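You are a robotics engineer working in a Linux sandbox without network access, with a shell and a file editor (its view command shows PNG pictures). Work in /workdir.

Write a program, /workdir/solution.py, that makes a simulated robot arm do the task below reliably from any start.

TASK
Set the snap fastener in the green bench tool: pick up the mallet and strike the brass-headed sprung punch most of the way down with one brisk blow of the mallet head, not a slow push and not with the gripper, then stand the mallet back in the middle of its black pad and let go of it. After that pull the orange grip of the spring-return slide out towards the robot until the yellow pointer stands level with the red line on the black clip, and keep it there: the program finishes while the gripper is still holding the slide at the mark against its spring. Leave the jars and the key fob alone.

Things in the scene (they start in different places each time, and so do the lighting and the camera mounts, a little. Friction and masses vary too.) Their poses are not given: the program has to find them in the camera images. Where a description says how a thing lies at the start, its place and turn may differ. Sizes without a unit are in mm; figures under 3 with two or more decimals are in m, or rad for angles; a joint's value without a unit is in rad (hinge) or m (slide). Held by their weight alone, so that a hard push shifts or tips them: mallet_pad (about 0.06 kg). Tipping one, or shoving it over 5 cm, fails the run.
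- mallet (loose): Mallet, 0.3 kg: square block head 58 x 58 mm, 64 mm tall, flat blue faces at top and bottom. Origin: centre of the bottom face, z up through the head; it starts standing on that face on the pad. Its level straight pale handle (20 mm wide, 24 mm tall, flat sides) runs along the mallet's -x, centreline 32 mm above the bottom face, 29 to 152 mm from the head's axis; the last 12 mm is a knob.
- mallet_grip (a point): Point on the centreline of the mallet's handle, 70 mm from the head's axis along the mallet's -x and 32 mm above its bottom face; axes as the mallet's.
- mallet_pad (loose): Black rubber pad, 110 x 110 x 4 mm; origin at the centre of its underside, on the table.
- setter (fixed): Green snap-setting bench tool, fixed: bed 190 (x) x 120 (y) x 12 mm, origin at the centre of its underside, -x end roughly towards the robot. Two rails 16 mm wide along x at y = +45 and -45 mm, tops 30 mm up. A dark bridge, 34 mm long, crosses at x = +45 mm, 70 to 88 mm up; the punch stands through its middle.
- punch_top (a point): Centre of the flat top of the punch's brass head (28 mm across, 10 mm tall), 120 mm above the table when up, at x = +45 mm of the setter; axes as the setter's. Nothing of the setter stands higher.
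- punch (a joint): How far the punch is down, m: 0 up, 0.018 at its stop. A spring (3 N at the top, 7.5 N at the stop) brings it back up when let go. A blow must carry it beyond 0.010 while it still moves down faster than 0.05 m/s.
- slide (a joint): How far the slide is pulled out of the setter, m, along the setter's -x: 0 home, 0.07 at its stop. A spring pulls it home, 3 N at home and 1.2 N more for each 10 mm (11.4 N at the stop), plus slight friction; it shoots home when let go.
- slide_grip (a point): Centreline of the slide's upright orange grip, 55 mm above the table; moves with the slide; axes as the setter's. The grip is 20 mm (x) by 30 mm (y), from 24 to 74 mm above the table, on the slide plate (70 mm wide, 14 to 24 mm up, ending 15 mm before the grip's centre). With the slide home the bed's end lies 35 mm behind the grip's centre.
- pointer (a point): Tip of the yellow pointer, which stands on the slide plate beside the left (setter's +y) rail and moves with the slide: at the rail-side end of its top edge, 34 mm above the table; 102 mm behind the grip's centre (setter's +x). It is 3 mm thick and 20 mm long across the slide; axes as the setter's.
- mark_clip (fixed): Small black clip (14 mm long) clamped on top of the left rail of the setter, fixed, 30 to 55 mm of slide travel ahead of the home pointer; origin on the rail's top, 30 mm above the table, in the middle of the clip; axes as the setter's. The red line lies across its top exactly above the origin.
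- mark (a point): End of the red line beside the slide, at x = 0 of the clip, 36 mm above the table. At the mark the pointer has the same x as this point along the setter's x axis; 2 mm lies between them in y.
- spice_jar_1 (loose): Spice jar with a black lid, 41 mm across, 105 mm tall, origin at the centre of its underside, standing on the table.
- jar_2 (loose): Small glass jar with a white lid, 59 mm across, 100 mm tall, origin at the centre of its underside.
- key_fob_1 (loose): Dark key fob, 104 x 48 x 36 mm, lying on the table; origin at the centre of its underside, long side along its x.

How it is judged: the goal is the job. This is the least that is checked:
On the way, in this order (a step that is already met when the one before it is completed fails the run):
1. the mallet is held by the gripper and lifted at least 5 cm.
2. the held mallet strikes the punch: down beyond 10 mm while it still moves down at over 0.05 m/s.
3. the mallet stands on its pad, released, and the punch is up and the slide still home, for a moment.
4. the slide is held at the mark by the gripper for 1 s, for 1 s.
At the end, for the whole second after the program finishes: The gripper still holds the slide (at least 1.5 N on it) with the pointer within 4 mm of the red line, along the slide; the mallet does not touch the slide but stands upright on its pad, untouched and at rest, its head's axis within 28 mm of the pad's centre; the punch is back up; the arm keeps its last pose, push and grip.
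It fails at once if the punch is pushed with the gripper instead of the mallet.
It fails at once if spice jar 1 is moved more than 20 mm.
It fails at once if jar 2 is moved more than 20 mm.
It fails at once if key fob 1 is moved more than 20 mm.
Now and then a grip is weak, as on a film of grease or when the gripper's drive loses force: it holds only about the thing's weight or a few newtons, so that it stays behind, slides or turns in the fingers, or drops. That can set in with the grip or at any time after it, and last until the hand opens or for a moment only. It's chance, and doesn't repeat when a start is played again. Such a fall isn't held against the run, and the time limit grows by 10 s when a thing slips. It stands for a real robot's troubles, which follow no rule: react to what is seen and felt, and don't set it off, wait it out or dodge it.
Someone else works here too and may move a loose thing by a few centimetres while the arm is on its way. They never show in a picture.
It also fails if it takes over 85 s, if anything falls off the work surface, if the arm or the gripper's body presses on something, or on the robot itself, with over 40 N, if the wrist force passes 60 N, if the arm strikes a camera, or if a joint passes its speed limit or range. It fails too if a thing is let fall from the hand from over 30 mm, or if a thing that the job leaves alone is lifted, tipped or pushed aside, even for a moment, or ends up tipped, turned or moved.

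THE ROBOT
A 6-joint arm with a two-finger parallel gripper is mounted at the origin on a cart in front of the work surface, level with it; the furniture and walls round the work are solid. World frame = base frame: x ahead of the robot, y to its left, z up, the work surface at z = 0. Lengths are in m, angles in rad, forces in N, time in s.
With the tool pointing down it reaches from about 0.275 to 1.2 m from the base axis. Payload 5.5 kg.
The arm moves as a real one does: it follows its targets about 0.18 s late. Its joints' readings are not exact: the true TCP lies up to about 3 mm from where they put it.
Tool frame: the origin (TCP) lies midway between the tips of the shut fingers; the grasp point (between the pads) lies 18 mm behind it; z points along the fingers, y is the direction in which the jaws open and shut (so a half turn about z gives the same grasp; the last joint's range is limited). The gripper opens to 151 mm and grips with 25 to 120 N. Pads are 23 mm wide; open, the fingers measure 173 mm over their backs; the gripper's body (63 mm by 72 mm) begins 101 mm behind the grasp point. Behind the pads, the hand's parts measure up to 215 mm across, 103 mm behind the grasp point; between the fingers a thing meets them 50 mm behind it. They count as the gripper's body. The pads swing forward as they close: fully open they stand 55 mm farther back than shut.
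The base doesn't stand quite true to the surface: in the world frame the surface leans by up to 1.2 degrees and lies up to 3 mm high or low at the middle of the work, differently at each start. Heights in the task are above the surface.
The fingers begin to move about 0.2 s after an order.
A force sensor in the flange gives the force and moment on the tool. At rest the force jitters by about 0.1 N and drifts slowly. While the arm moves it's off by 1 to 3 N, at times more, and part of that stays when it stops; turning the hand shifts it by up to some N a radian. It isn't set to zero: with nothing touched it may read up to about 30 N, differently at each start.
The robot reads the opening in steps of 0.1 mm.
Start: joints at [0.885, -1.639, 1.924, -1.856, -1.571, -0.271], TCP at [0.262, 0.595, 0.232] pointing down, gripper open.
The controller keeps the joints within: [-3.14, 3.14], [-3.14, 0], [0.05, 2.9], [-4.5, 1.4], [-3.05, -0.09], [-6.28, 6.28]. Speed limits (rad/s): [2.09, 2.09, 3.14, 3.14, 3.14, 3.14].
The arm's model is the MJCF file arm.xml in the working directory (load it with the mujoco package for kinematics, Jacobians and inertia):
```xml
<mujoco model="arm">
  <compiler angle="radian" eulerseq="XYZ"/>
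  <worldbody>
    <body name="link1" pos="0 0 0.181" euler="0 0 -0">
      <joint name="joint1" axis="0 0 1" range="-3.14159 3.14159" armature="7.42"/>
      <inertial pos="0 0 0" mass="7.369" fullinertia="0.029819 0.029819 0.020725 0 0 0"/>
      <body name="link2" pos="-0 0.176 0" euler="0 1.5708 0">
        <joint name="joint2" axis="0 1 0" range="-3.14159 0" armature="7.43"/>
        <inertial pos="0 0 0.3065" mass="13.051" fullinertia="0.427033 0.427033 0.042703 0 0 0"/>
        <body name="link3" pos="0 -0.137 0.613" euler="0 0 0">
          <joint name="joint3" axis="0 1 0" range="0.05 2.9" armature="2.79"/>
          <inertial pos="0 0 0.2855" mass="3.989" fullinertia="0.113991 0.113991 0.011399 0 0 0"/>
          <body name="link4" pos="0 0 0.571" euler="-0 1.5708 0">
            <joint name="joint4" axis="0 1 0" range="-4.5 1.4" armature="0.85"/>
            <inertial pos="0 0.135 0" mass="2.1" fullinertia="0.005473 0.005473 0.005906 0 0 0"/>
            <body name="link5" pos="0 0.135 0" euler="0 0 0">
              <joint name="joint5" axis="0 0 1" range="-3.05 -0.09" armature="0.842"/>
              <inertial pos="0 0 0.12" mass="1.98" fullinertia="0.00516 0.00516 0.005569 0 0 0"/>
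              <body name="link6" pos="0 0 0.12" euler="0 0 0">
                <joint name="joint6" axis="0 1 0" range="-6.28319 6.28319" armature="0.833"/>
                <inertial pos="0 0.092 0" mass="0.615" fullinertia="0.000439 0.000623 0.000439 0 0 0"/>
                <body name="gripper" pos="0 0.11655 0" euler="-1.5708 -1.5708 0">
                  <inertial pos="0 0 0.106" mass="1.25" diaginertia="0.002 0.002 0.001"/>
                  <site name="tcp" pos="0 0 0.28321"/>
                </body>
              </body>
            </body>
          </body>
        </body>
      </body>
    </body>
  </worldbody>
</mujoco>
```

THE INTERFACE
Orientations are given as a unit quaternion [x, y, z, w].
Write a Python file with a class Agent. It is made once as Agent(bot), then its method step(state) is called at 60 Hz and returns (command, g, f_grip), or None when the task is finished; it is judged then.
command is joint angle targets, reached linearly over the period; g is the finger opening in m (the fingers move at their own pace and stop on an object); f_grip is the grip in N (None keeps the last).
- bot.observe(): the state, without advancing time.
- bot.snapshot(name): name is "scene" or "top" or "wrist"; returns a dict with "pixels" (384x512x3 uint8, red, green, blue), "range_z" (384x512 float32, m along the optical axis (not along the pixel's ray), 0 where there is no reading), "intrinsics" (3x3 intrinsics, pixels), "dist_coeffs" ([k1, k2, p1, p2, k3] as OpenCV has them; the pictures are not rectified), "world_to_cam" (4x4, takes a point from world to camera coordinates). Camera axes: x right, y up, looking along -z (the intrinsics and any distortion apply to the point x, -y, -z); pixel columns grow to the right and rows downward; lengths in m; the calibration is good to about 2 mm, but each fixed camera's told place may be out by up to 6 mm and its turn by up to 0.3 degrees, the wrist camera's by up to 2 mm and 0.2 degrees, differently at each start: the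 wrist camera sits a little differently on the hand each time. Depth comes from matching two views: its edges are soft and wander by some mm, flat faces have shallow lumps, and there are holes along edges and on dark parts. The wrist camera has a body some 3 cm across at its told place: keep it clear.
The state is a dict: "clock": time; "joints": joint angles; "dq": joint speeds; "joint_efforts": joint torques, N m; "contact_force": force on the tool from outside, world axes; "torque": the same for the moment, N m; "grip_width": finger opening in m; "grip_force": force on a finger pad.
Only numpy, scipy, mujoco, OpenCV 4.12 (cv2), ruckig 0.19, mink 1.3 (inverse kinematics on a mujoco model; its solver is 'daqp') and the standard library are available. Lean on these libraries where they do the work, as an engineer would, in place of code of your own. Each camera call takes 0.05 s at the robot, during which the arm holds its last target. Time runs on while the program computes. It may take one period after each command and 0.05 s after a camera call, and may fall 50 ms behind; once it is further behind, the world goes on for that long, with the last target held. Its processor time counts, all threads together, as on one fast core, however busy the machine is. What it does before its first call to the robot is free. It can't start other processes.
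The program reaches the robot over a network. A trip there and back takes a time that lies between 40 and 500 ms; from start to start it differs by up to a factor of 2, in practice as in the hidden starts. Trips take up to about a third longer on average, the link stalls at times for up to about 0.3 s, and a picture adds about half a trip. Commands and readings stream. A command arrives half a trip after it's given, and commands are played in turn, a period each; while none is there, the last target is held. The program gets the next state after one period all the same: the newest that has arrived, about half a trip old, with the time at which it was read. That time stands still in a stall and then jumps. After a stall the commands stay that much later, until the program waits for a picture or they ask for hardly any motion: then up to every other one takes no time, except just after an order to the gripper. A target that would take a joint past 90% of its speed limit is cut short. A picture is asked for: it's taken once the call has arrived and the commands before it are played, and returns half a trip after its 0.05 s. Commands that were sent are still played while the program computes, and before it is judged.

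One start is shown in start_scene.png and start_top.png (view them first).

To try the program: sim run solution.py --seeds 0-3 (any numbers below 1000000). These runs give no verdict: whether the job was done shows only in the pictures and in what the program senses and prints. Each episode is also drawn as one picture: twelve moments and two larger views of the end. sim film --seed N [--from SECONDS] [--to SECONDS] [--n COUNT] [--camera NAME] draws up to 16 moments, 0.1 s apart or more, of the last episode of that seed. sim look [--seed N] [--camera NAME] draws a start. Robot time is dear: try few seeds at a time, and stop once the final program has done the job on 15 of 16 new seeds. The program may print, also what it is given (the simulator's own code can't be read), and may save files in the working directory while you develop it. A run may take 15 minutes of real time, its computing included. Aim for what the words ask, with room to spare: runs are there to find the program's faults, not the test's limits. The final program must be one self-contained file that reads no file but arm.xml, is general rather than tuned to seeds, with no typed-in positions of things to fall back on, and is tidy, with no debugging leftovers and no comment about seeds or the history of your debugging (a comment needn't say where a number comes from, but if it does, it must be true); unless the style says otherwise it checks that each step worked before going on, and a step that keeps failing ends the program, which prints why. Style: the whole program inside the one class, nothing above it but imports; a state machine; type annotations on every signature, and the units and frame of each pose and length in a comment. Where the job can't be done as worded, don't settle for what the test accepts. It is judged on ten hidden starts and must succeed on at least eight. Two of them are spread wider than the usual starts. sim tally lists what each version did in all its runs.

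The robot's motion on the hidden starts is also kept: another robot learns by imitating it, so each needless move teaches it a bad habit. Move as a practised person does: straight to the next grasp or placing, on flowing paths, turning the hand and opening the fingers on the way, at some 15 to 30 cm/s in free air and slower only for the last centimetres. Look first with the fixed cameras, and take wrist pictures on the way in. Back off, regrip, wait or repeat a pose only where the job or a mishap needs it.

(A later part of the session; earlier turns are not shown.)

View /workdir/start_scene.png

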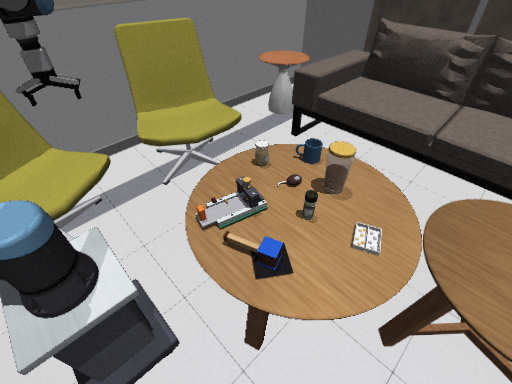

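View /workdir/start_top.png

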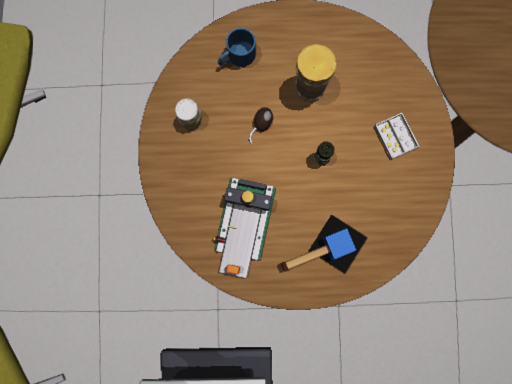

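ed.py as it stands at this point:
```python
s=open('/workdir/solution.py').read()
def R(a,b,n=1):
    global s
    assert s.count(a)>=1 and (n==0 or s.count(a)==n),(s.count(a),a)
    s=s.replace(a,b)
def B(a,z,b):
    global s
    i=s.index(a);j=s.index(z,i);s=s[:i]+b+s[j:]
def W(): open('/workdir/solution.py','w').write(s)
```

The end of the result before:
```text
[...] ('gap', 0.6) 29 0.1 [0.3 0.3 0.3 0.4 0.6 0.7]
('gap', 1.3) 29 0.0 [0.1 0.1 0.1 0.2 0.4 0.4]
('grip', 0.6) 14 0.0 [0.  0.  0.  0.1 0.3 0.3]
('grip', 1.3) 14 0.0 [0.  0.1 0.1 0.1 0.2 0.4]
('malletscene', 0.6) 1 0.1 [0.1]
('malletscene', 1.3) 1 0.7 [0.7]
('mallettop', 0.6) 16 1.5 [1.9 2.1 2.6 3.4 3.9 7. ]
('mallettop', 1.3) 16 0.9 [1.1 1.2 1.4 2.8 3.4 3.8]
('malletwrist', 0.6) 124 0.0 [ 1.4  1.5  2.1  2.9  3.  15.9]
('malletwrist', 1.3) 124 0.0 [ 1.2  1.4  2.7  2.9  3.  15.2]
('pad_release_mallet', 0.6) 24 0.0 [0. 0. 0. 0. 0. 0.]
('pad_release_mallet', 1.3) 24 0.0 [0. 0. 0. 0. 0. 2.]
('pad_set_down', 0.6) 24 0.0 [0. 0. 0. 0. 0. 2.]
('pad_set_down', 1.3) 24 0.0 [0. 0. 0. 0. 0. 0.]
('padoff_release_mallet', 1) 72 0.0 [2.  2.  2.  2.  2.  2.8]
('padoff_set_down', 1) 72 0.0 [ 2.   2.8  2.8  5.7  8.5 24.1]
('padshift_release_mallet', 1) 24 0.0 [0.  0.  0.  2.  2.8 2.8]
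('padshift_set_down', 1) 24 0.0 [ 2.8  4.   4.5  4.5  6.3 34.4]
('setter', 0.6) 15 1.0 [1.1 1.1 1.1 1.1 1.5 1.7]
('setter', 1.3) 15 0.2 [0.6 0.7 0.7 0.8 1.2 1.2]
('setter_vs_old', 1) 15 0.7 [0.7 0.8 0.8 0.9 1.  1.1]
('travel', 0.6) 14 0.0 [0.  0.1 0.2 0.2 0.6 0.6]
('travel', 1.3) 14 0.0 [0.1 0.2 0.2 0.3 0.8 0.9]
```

```bash
cd /workdir; python - <<'E'
import ast,re
src=open('solution.py').read();t=ast.parse(src)
print([type(n).__name__ for n in t.body][-2:],max(map(len,src.splitlines())),len(src.splitlines()))
for n in ast.walk(t):
    if isinstance(n,ast.FunctionDef):
        if n.returns is None or any(a.annotation is None and a.arg!='self' for a in n.args.args):print('unannotated',n.name)
        if src.count(n.name)<2:print('unused',n.name)
print([c for c in re.findall(r'^    ([A-Z_]+) =',src,re.M) if src.count(c)<2])
E
sim run solution.py --seeds 100-107 | grep -v drawn; sim run solution.py --seeds 108-115
```

```text
['ImportFrom', 'ClassDef'] 106 1000
unused __init__
[]
seed 100: ran (22.41 s, 0.11 s of it while the program computed)
  peaks (forces smoothed over 0.04 s; joint_speed as a share of its limit): {'wrist_N': 14.31, 'joint_speed': 0.36}
  printed:
    Blow: 15.9 mm deep, 0.10 m/s past 11 mm, 5.4 N: good.
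    Holding the slide 0.1 mm from the mark.
seed 101: ran (24.02 s, 0.24 s of it while the program computed)
  peaks (forces smoothed over 0.04 s; joint_speed as a share of its limit): {'wrist_N': 22.13, 'joint_speed': 0.36}
  printed:
    Blow: 15.5 mm deep, 0.10 m/s past 11 mm, 4.4 N: good.
    Holding the slide 0.8 mm from the mark.
seed 102: ran (24.1 s, 0.23 s of it while the program computed)
  peaks (forces smoothed over 0.04 s; joint_speed as a share of its limit): {'wrist_N': 17.32, 'joint_speed': 0.28}
  printed:
    Blow: 15.3 mm deep, 0.11 m/s past 11 mm, 5.9 N: good.
    Holding the slide 1.0 mm from the mark.
seed 103: ran (20.83 s, 0.18 s of it while the program computed)
  peaks (forces smoothed over 0.04 s; joint_speed as a share of its limit): {'wrist_N': 14.33, 'joint_speed': 0.31}
  printed:
    Blow: 15.7 mm deep, 0.10 m/s past 11 mm, 5.6 N: good.
    Holding the slide 1.8 mm from the mark.
seed 104: ran (24.36 s, 0.18 s of it while the program computed)
  peaks (forces smoothed over 0.04 s; joint_speed as a share of its limit): {'wrist_N': 18.34, 'joint_speed': 0.34}
  printed:
    Blow: 16.0 mm deep, 0.11 m/s past 11 mm, 5.2 N: good.
    Holding the slide 0.2 mm from the mark.
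seed 105: ran (23.56 s, 0.25 s of it while the program computed)
  peaks (forces smoothed over 0.04 s; joint_speed as a share of its limit): {'wrist_N': 17.5, 'joint_speed': 0.34}
  printed:
    Blow: 16.2 mm deep, 0.12 m/s past 11 mm, 5.4 N: good.
    Holding the slide 0.1 mm from the mark.
seed 106: ran (21.67 s, 0.44 s of it while the program computed)
  peaks (forces smoothed over 0.04 s; joint_speed as a share of its limit): {'wrist_N': 15.86, 'joint_speed': 0.26}
  printed:
    Blow: 16.1 mm deep, 0.10 m/s past 11 mm, 5.4 N: good.
    Holding the slide 0.6 mm from the mark.
seed 107: ran (25.1 s, 0.18 s of it while the program computed)
  peaks (forces smoothed over 0.04 s; joint_speed as a share of its limit): {'wrist_N': 22.53, 'joint_speed': 0.35}
  printed:
    7.8 s: the mallet stayed behind; next: release_mallet
    Blow: 15.8 mm deep, 0.11 m/s past 11 mm, 5.6 N: good.
    Holding the slide 0.5 mm from the mark.
8 run
seed 108: ran (24.33 s, 0.13 s of it while the program computed)
  peaks (forces smoothed over 0.04 s; joint_speed as a share of its limit): {'wrist_N': 15.52, 'joint_speed': 0.33}
  printed:
    Blow: 15.9 mm deep, 0.10 m/s past 11 mm, 5.9 N: good.
    Holding the slide 0.3 mm from the mark.
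seed 109: ran (23.75 s, 0.14 s of it while the program computed)
  peaks (forces smoothed over 0.04 s; joint_speed as a share of its limit): {'wrist_N': 17.55, 'joint_speed': 0.33}
  printed:
    Blow: 16.2 mm deep, 0.10 m/s past 11 mm, 5.6 N: good.
    Holding the slide 0.6 mm from the mark.
seed 110: ran (23.02 s, 0.19 s of it while the program computed)
  peaks (forces smoothed over 0.04 s; joint_speed as a share of its limit): {'wrist_N': 21.67, 'joint_speed': 0.35}
  printed:
    Blow: 16.0 mm deep, 0.10 m/s past 11 mm, 5.3 N: good.
    Holding the slide 0.4 mm from the mark.
seed 111: ran (22.72 s, 0.14 s of it while the program computed)
  peaks (forces smoothed over 0.04 s; joint_speed as a share of its limit): {'wrist_N': 17.3, 'joint_speed': 0.36}
  printed:
    Blow: 16.0 mm deep, 0.11 m/s past 11 mm, 6.0 N: good.
    Holding the slide 0.8 mm from the mark.
seed 112: ran (23.41 s, 0.18 s of it while the program computed)
  peaks (forces smoothed over 0.04 s; joint_speed as a share of its limit): {'wrist_N': 21.19, 'joint_speed': 0.38}
  printed:
    Blow: 15.9 mm deep, 0.10 m/s past 11 mm, 6.0 N: good.
    Holding the slide 0.0 mm from the mark.
seed 113: ran (22.12 s, 0.13 s of it while the program computed)
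  peaks (forces smoothed over 0.04 s; joint_speed as a share of its limit): {'wrist_N': 20.33, 'joint_speed': 0.39}
  printed:
    Blow: 15.6 mm deep, 0.10 m/s past 11 mm, 5.7 N: good.
    Holding the slide 0.4 mm from the mark.
seed 114: ran (21.57 s, 0.18 s of it while the program computed)
  peaks (forces smoothed over 0.04 s; joint_speed as a share of its limit): {'wrist_N': 20.09, 'joint_speed': 0.38}
  printed:
    Blow: 16.2 mm deep, 0.11 m/s past 11 mm, 6.3 N: good.
    Holding the slide 0.1 mm from the mark.
seed 115: ran (22.75 s, 0.13 s of it while the program computed)
  peaks (forces smoothed over 0.04 s; joint_speed as a share of its limit): {'wrist_N': 18.32, 'joint_speed': 0.34}
  printed:
    Blow: 15.5 mm deep, 0.10 m/s past 11 mm, 5.6 N: good.
    Holding the slide 0.1 mm from the mark.
seed 108 drawn, picture: /workdir/pics/film_56_108.png
seed 109 drawn, picture: /workdir/pics/film_56_109.png
seed 110 drawn, picture: /workdir/pics/film_56_110.png
seed 111 drawn, picture: /workdir/pics/film_56_111.png
seed 112 drawn, picture: /workdir/pics/film_56_112.png
seed 113 drawn, picture: /workdir/pics/film_56_113.png
seed 114 drawn, picture: /workdir/pics/film_56_114.png
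seed 115 drawn, picture: /workdir/pics/film_56_115.png
8 run
```

```bash
cd /workdir; python - <<'E'
import cv2,glob,numpy as np
o=[];d=[]
for s in range(100,116):
    im=cv2.imread(glob.glob(f'pics/film_*_{s}.png')[0]);e=cv2.resize(im[675:],(800,300),interpolation=cv2.INTER_AREA);cv2.putText(e,str(s),(5,290),0,.8,(0,0,255),2);o.append(e)
    a,b=im[70:205,100:260],im[520:655,1000:1160];d.append(np.hstack([a,b,np.clip(cv2.absdiff(a,b)*3.,0,255).astype('u1')]))
for k in(0,1):cv2.imwrite(f'pics/end{k}.png',np.vstack([np.hstack(o[k*8+i:k*8+i+2]) for i in range(0,8,2)]))
cv2.imwrite('pics/diff.png',np.vstack([np.hstack(d[i:i+4]) for i in range(0,16,4)]))
E
sim tally | tail -25
```

View /workdir/pics/end0.png

View /workdir/pics/end1.png

View /workdir/pics/diff.png

```text
version 1, grab.py: 8 runs, on seeds 0-7; peak wrist force 0 N, highest fall 0 mm, largest shift of a thing to be left alone 0 mm
version 2, probe.py: 1 runs, on seeds 0; peak wrist force 23 N, highest fall 0 mm, largest shift of a thing to be left alone 0 mm
version 3, dev.py: 3 runs, on seeds 0-2; peak wrist force 8 N, highest fall 0 mm, largest shift of a thing to be left alone 0 mm
version 4, dev.py: 2 runs, on seeds 1-2; peak wrist force 19 N, highest fall 0 mm, largest shift of a thing to be left alone 0 mm
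version 5, dev.py: 6 runs, on seeds 3-8; peak wrist force 28 N, highest fall 0 mm, largest shift of a thing to be left alone 0 mm
version 6, dev.py: 1 runs, on seeds 4; peak wrist force 16 N, highest fall 0 mm, largest shift of a thing to be left alone 0 mm
version 7, dev.py: 8 runs, on seeds 9-16; peak wrist force 18 N, highest fall 0 mm, largest shift of a thing to be left alone 0 mm
version 8, dev.py: 5 runs, on seeds 9-13; peak wrist force 18 N, highest fall 99 mm, largest shift of a thing to be left alone 205 mm
version 9, dev.py: 5 runs, on seeds 3,5,14-16; peak wrist force 20 N, highest fall 151 mm, largest shift of a thing to be left alone 0 mm
version 10, dev.py: 1 runs, on seeds 2; peak wrist force 13 N, highest fall 0 mm, largest shift of a thing to be left alone 0 mm
version 11, solution.py as it stands: 16 runs, on seeds 100-115; peak wrist force 22 N, highest fall 0 mm, largest shift of a thing to be left alone 0 mm
```

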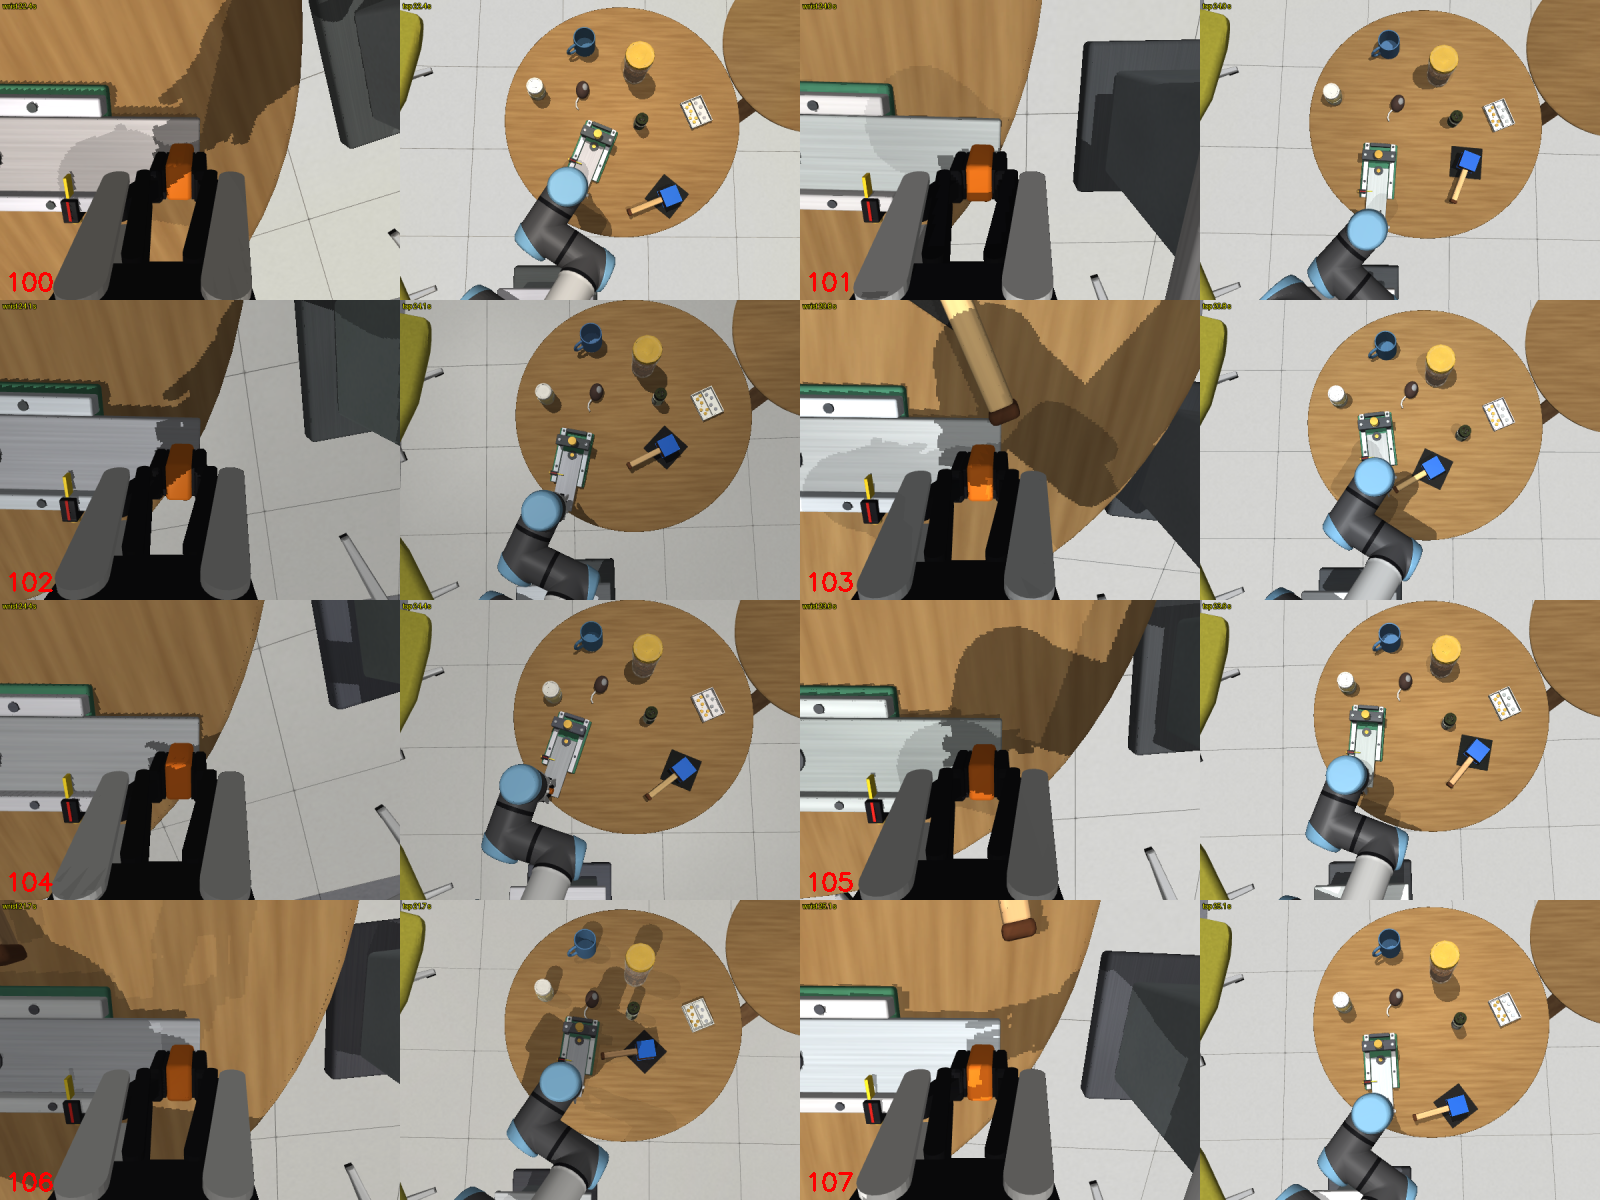

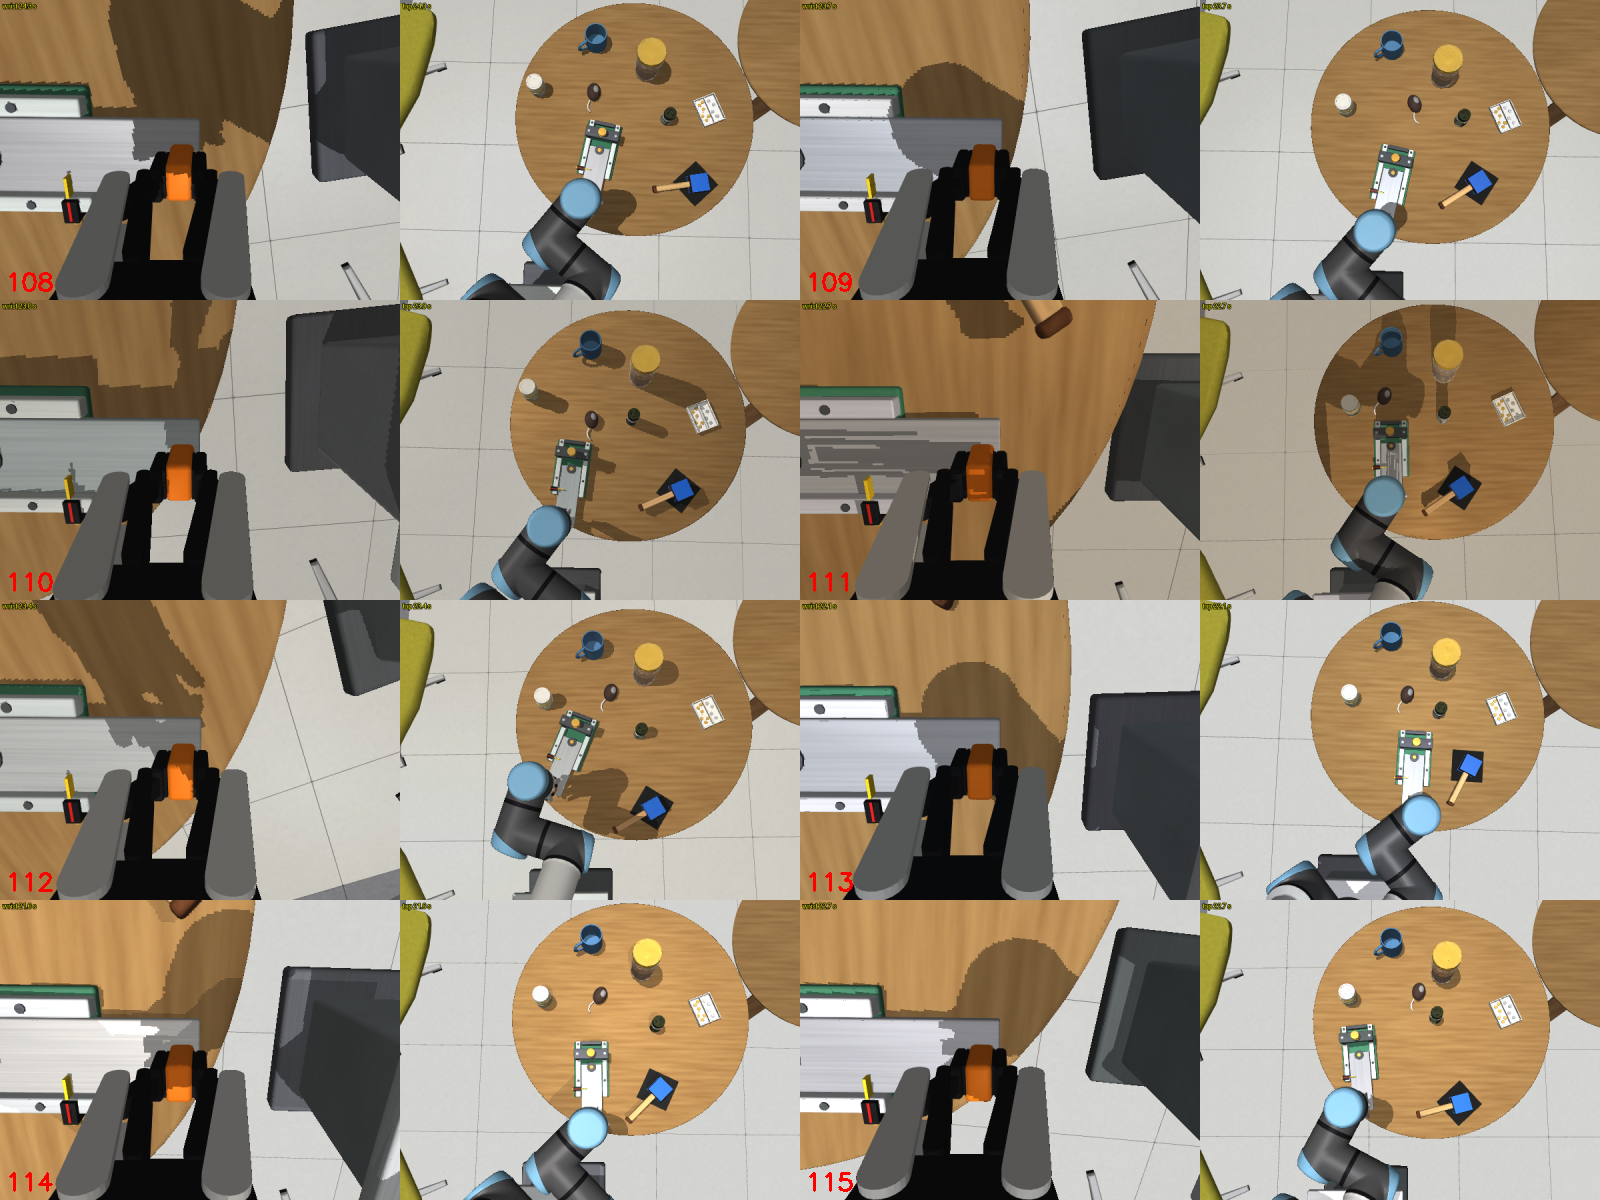

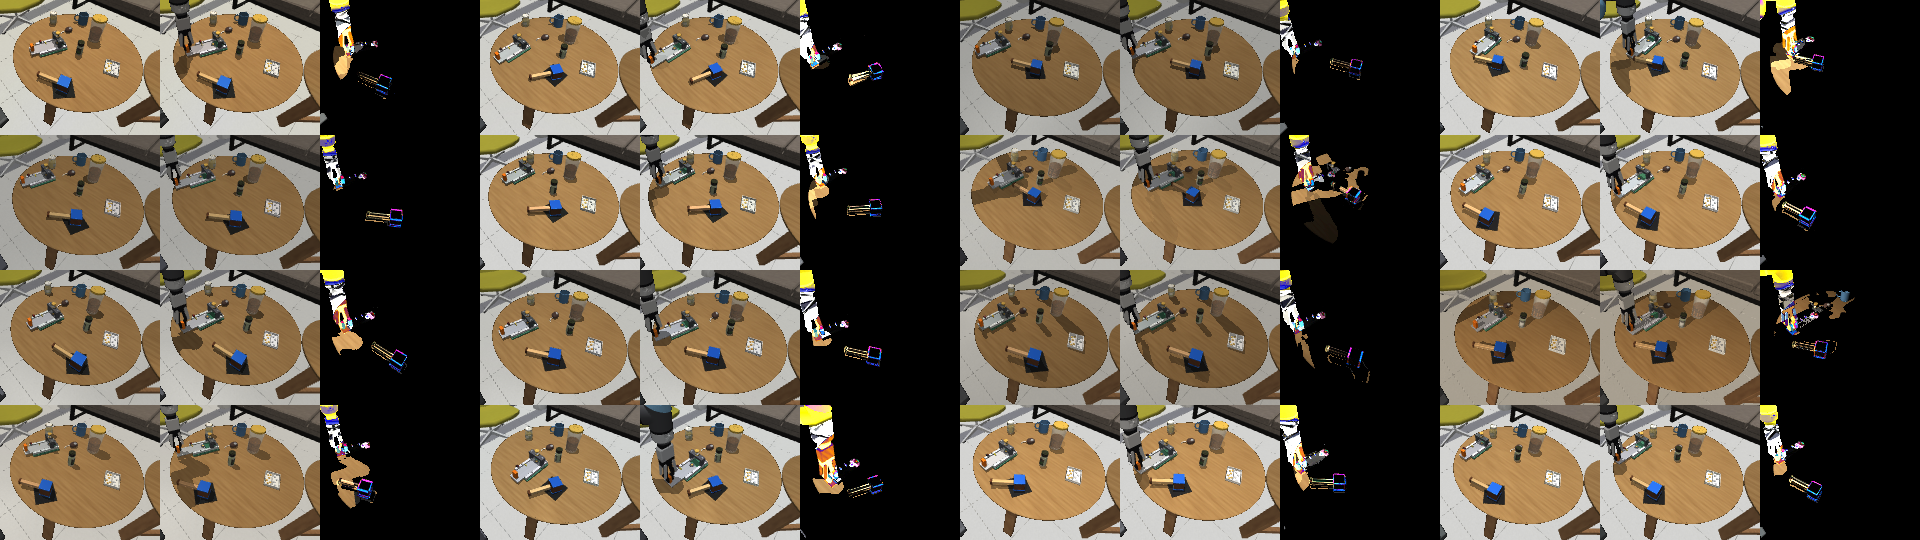

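```bash
cd /workdir; sim film --seed 103 --from 15.2 --to 17.4 --n 6 --camera wrist | tee /tmp/o; cp $(grep -o '/workdir[^ ]*png' /tmp/o | tail -1) pics/a.png
```

View /workdir/pics/a.png

```text
picture: /workdir/pics/part_0_103.png
```

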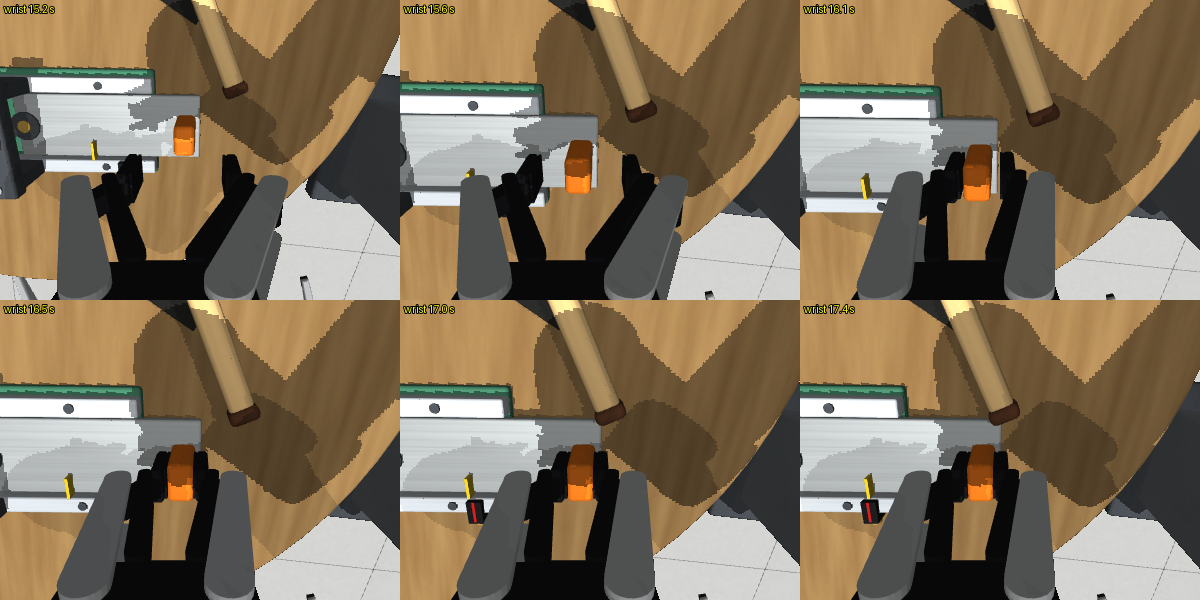

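```bash
cd /workdir; python - <<'E'
from ed import *
R('''    GRIP_REACH =''','''    # Room that the slide sweeps over its whole travel; m, setter frame.
    SLIDE_LANE = np.array([[0.0, 0.0, 0.04], [0.085, 0.035, 0.04]])
    GRIP_REACH =''')
R('''            cost = self._crowding(tool) + self._overlap(tool @ self.in_hand, handle)
''','''            mallet = tool @ self.in_hand  # pose
            cost = (self._crowding(tool) + self._overlap(mallet, handle)
                    + 100 * max(0.025 - self._gap_to_lane(mallet), 0.0))
''')
B('''    def _mallet_on_pad(''','''    def _assess_blow''','''    def _gap_to_lane(self, mallet: np.ndarray) -> float:
        """Least distance (m) between the slide's path and a mallet at the pose `mallet`."""
        corners = self._mallet_corners(np.linalg.inv(self.setter) @ mallet)  # m, setter frame
        return float(self._distance(corners, (self.SLIDE_LANE,)).min())

    def _mallet_put_away(self) -> bool:
        """Whether the mallet stands upright in the middle of its pad, out of the slide's way."""
        return bool(self.mallet[2, 2] > np.cos(0.06)
                    and abs(self.mallet[2, 3] - self.HEAD[1, 2] - self.PAD_TOP) < 0.003
                    and np.linalg.norm(self.mallet[:2, 3] - self.pad) < 0.015
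                    and self._gap_to_lane(self.mallet) > 0.01)

''')
R('_mallet_on_pad','_mallet_put_away',0)
R('the mallet does not stand in the middle of its pad','the mallet does not stand on its pad clear of the slide')
W()
E
sim run solution.py --seeds 103 | tee /tmp/o; cp $(grep -o '/workdir[^ ]*png' /tmp/o | tail -1) pics/a.png
```

View /workdir/pics/a.png

```text
seed 103: ran (21.28 s, 0.2 s of it while the program computed)
  peaks (forces smoothed over 0.04 s; joint_speed as a share of its limit): {'wrist_N': 14.01, 'joint_speed': 0.41}
  printed:
    Blow: 15.7 mm deep, 0.12 m/s past 11 mm, 5.4 N: good.
    Holding the slide 1.5 mm from the mark.
seed 103 drawn, picture: /workdir/pics/film_57_103.png
1 run
```

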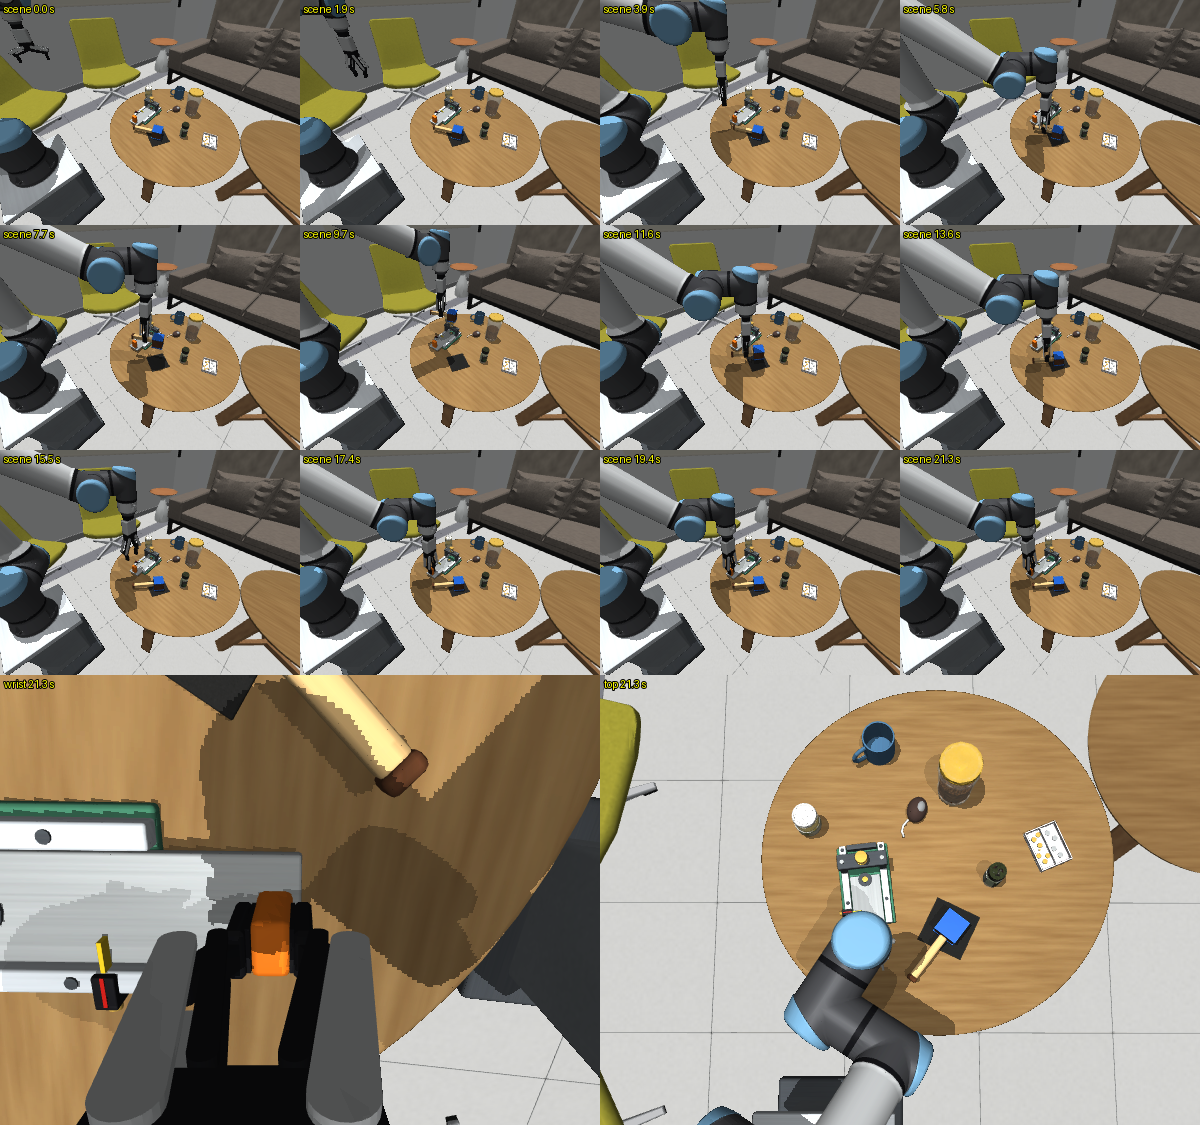

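```bash
cd /workdir; (sim run solution.py --seeds 200-207; sim run solution.py --seeds 208-215) | grep -v drawn | sed 's/peaks (.*limit)//' | grep -v printed; sim tally | tail -2
python - <<'E'
import cv2,glob,numpy as np
o=[]
for s in range(200,216):
    im=cv2.imread(glob.glob(f'pics/film_*_{s}.png')[0]);e=cv2.resize(im[675:],(800,300),interpolation=cv2.INTER_AREA);cv2.putText(e,str(s),(5,290),0,.8,(0,0,255),2);o.append(e)
for k in(0,1):cv2.imwrite(f'pics/end{k}.png',np.vstack([np.hstack(o[k*8+i:k*8+i+2]) for i in range(0,8,2)]))
E
```

View /workdir/pics/end0.png

View /workdir/pics/end1.png

```text
seed 200: ran (22.0 s, 0.14 s of it while the program computed)
  : {'wrist_N': 21.98, 'joint_speed': 0.41}
    Blow: 15.8 mm deep, 0.11 m/s past 11 mm, 5.7 N: good.
    Holding the slide 0.5 mm from the mark.
seed 201: ran (23.24 s, 0.24 s of it while the program computed)
  : {'wrist_N': 15.49, 'joint_speed': 0.32}
    Blow: 16.8 mm deep, 0.10 m/s past 11 mm, 6.2 N: good.
    Holding the slide 0.3 mm from the mark.
seed 202: ran (21.92 s, 0.14 s of it while the program computed)
  : {'wrist_N': 17.24, 'joint_speed': 0.38}
    Blow: 16.0 mm deep, 0.11 m/s past 11 mm, 5.6 N: good.
    Holding the slide 0.3 mm from the mark.
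seed 203: ran (22.59 s, 0.25 s of it while the program computed)
  : {'wrist_N': 17.63, 'joint_speed': 0.39}
    Blow: 15.6 mm deep, 0.10 m/s past 11 mm, 6.0 N: good.
    Holding the slide 0.1 mm from the mark.
seed 204: ran (22.72 s, 0.33 s of it while the program computed)
  : {'wrist_N': 14.62, 'joint_speed': 0.27}
    Blow: 15.8 mm deep, 0.11 m/s past 11 mm, 5.5 N: good.
    Holding the slide 1.2 mm from the mark.
seed 205: ran (21.56 s, 0.17 s of it while the program computed)
  : {'wrist_N': 15.36, 'joint_speed': 0.44}
    Blow: 16.0 mm deep, 0.09 m/s past 11 mm, 5.6 N: good.
    Holding the slide 0.1 mm from the mark.
seed 206: ran (23.9 s, 0.3 s of it while the program computed)
  : {'wrist_N': 18.96, 'joint_speed': 0.36}
    Blow: 15.7 mm deep, 0.11 m/s past 11 mm, 5.2 N: good.
    Holding the slide 0.7 mm from the mark.
seed 207: ran (22.18 s, 0.26 s of it while the program computed)
  : {'wrist_N': 12.61, 'joint_speed': 0.37}
    Blow: 16.2 mm deep, 0.11 m/s past 11 mm, 5.5 N: good.
    Holding the slide 0.9 mm from the mark.
8 run
seed 208: ran (22.82 s, 0.24 s of it while the program computed)
  : {'wrist_N': 18.9, 'joint_speed': 0.39}
    Blow: 15.4 mm deep, 0.10 m/s past 11 mm, 5.3 N: good.
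    Holding the slide 0.3 mm from the mark.
seed 209: ran (27.36 s, 0.33 s of it while the program computed)
  : {'wrist_N': 16.98, 'joint_speed': 0.38}
    8.2 s: the mallet stayed behind; next: release_mallet
    Blow: 15.6 mm deep, 0.10 m/s past 11 mm, 5.3 N: good.
    Holding the slide 1.1 mm from the mark.
seed 210: ran (23.39 s, 0.24 s of it while the program computed)
  : {'wrist_N': 13.93, 'joint_speed': 0.32}
    Blow: 16.2 mm deep, 0.10 m/s past 11 mm, 6.5 N: good.
    Holding the slide 0.5 mm from the mark.
seed 211: ran (22.92 s, 0.25 s of it while the program computed)
  : {'wrist_N': 19.02, 'joint_speed': 0.32}
    Blow: 16.6 mm deep, 0.11 m/s past 11 mm, 6.0 N: good.
    Holding the slide 1.0 mm from the mark.
seed 212: ran (23.25 s, 0.15 s of it while the program computed)
  : {'wrist_N': 16.09, 'joint_speed': 0.35}
    Blow: 15.5 mm deep, 0.10 m/s past 11 mm, 6.0 N: good.
    Holding the slide 0.0 mm from the mark.
seed 213: ran (22.73 s, 0.23 s of it while the program computed)
  : {'wrist_N': 17.66, 'joint_speed': 0.38}
    Blow: 16.1 mm deep, 0.12 m/s past 11 mm, 5.5 N: good.
    Holding the slide 0.1 mm from the mark.
seed 214: ran (24.83 s, 0.24 s of it while the program computed)
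  : {'wrist_N': 18.21, 'joint_speed': 0.32}
    Blow: 15.9 mm deep, 0.10 m/s past 11 mm, 6.3 N: good.
    Holding the slide 0.6 mm from the mark.
seed 215: ran (21.56 s, 0.33 s of it while the program computed)
  : {'wrist_N': 16.92, 'joint_speed': 0.3}
    Blow: 15.7 mm deep, 0.10 m/s past 11 mm, 5.8 N: good.
    Holding the slide 0.7 mm from the mark.
8 run
version 11, solution.py: 16 runs, on seeds 100-115; peak wrist force 22 N, highest fall 0 mm, largest shift of a thing to be left alone 0 mm
version 12, solution.py as it stands: 17 runs, on seeds 103,200-215; peak wrist force 22 N, highest fall 0 mm, largest shift of a thing to be left alone 0 mm
```

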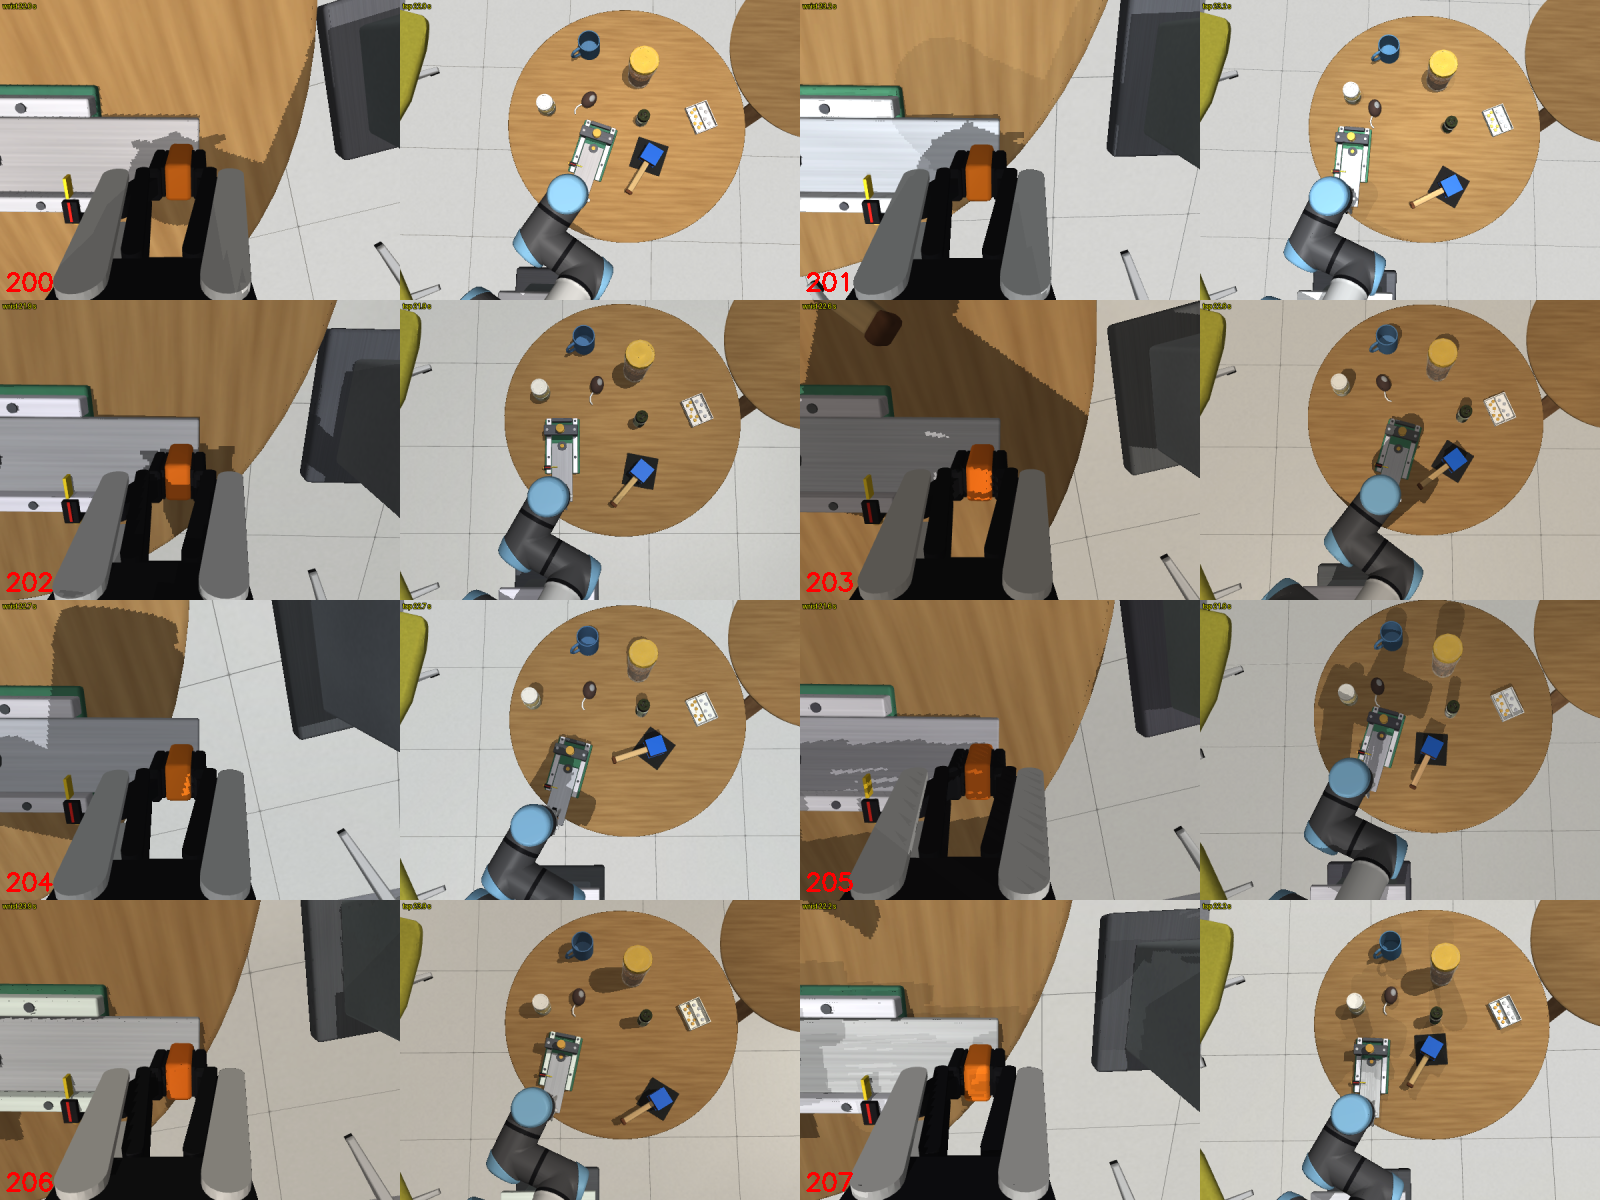

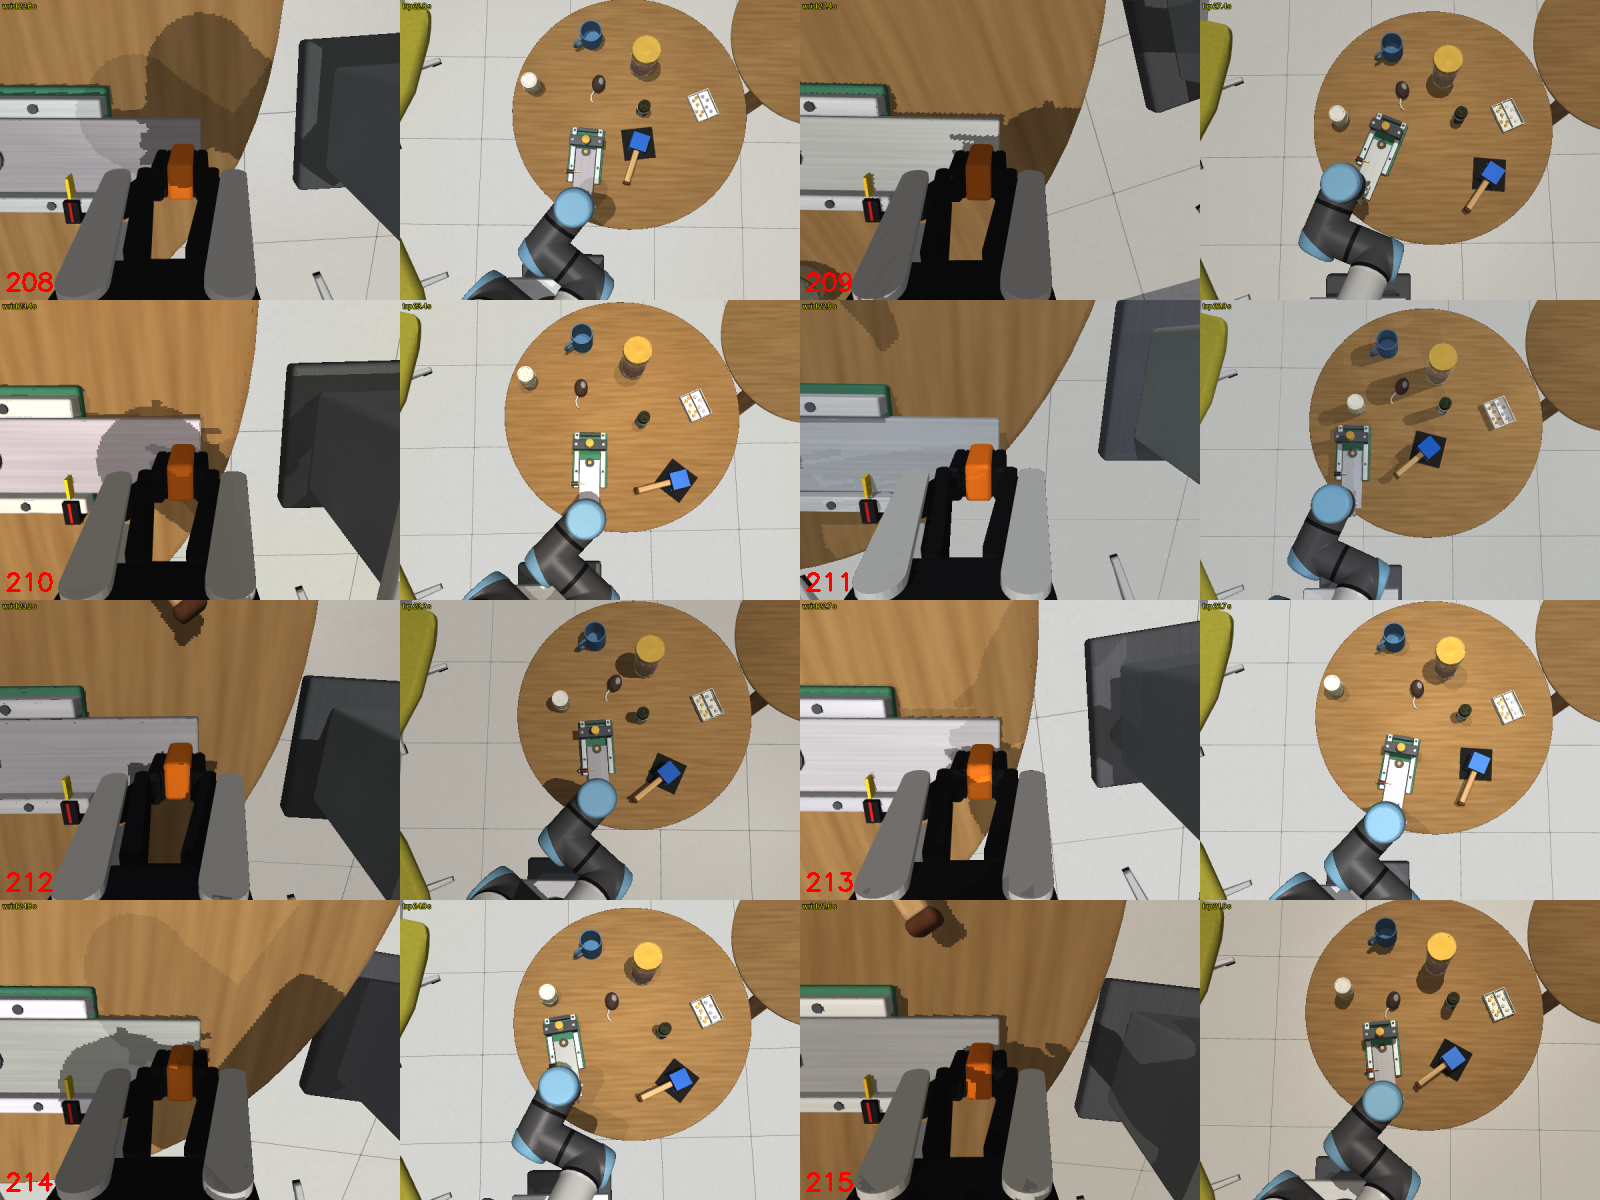

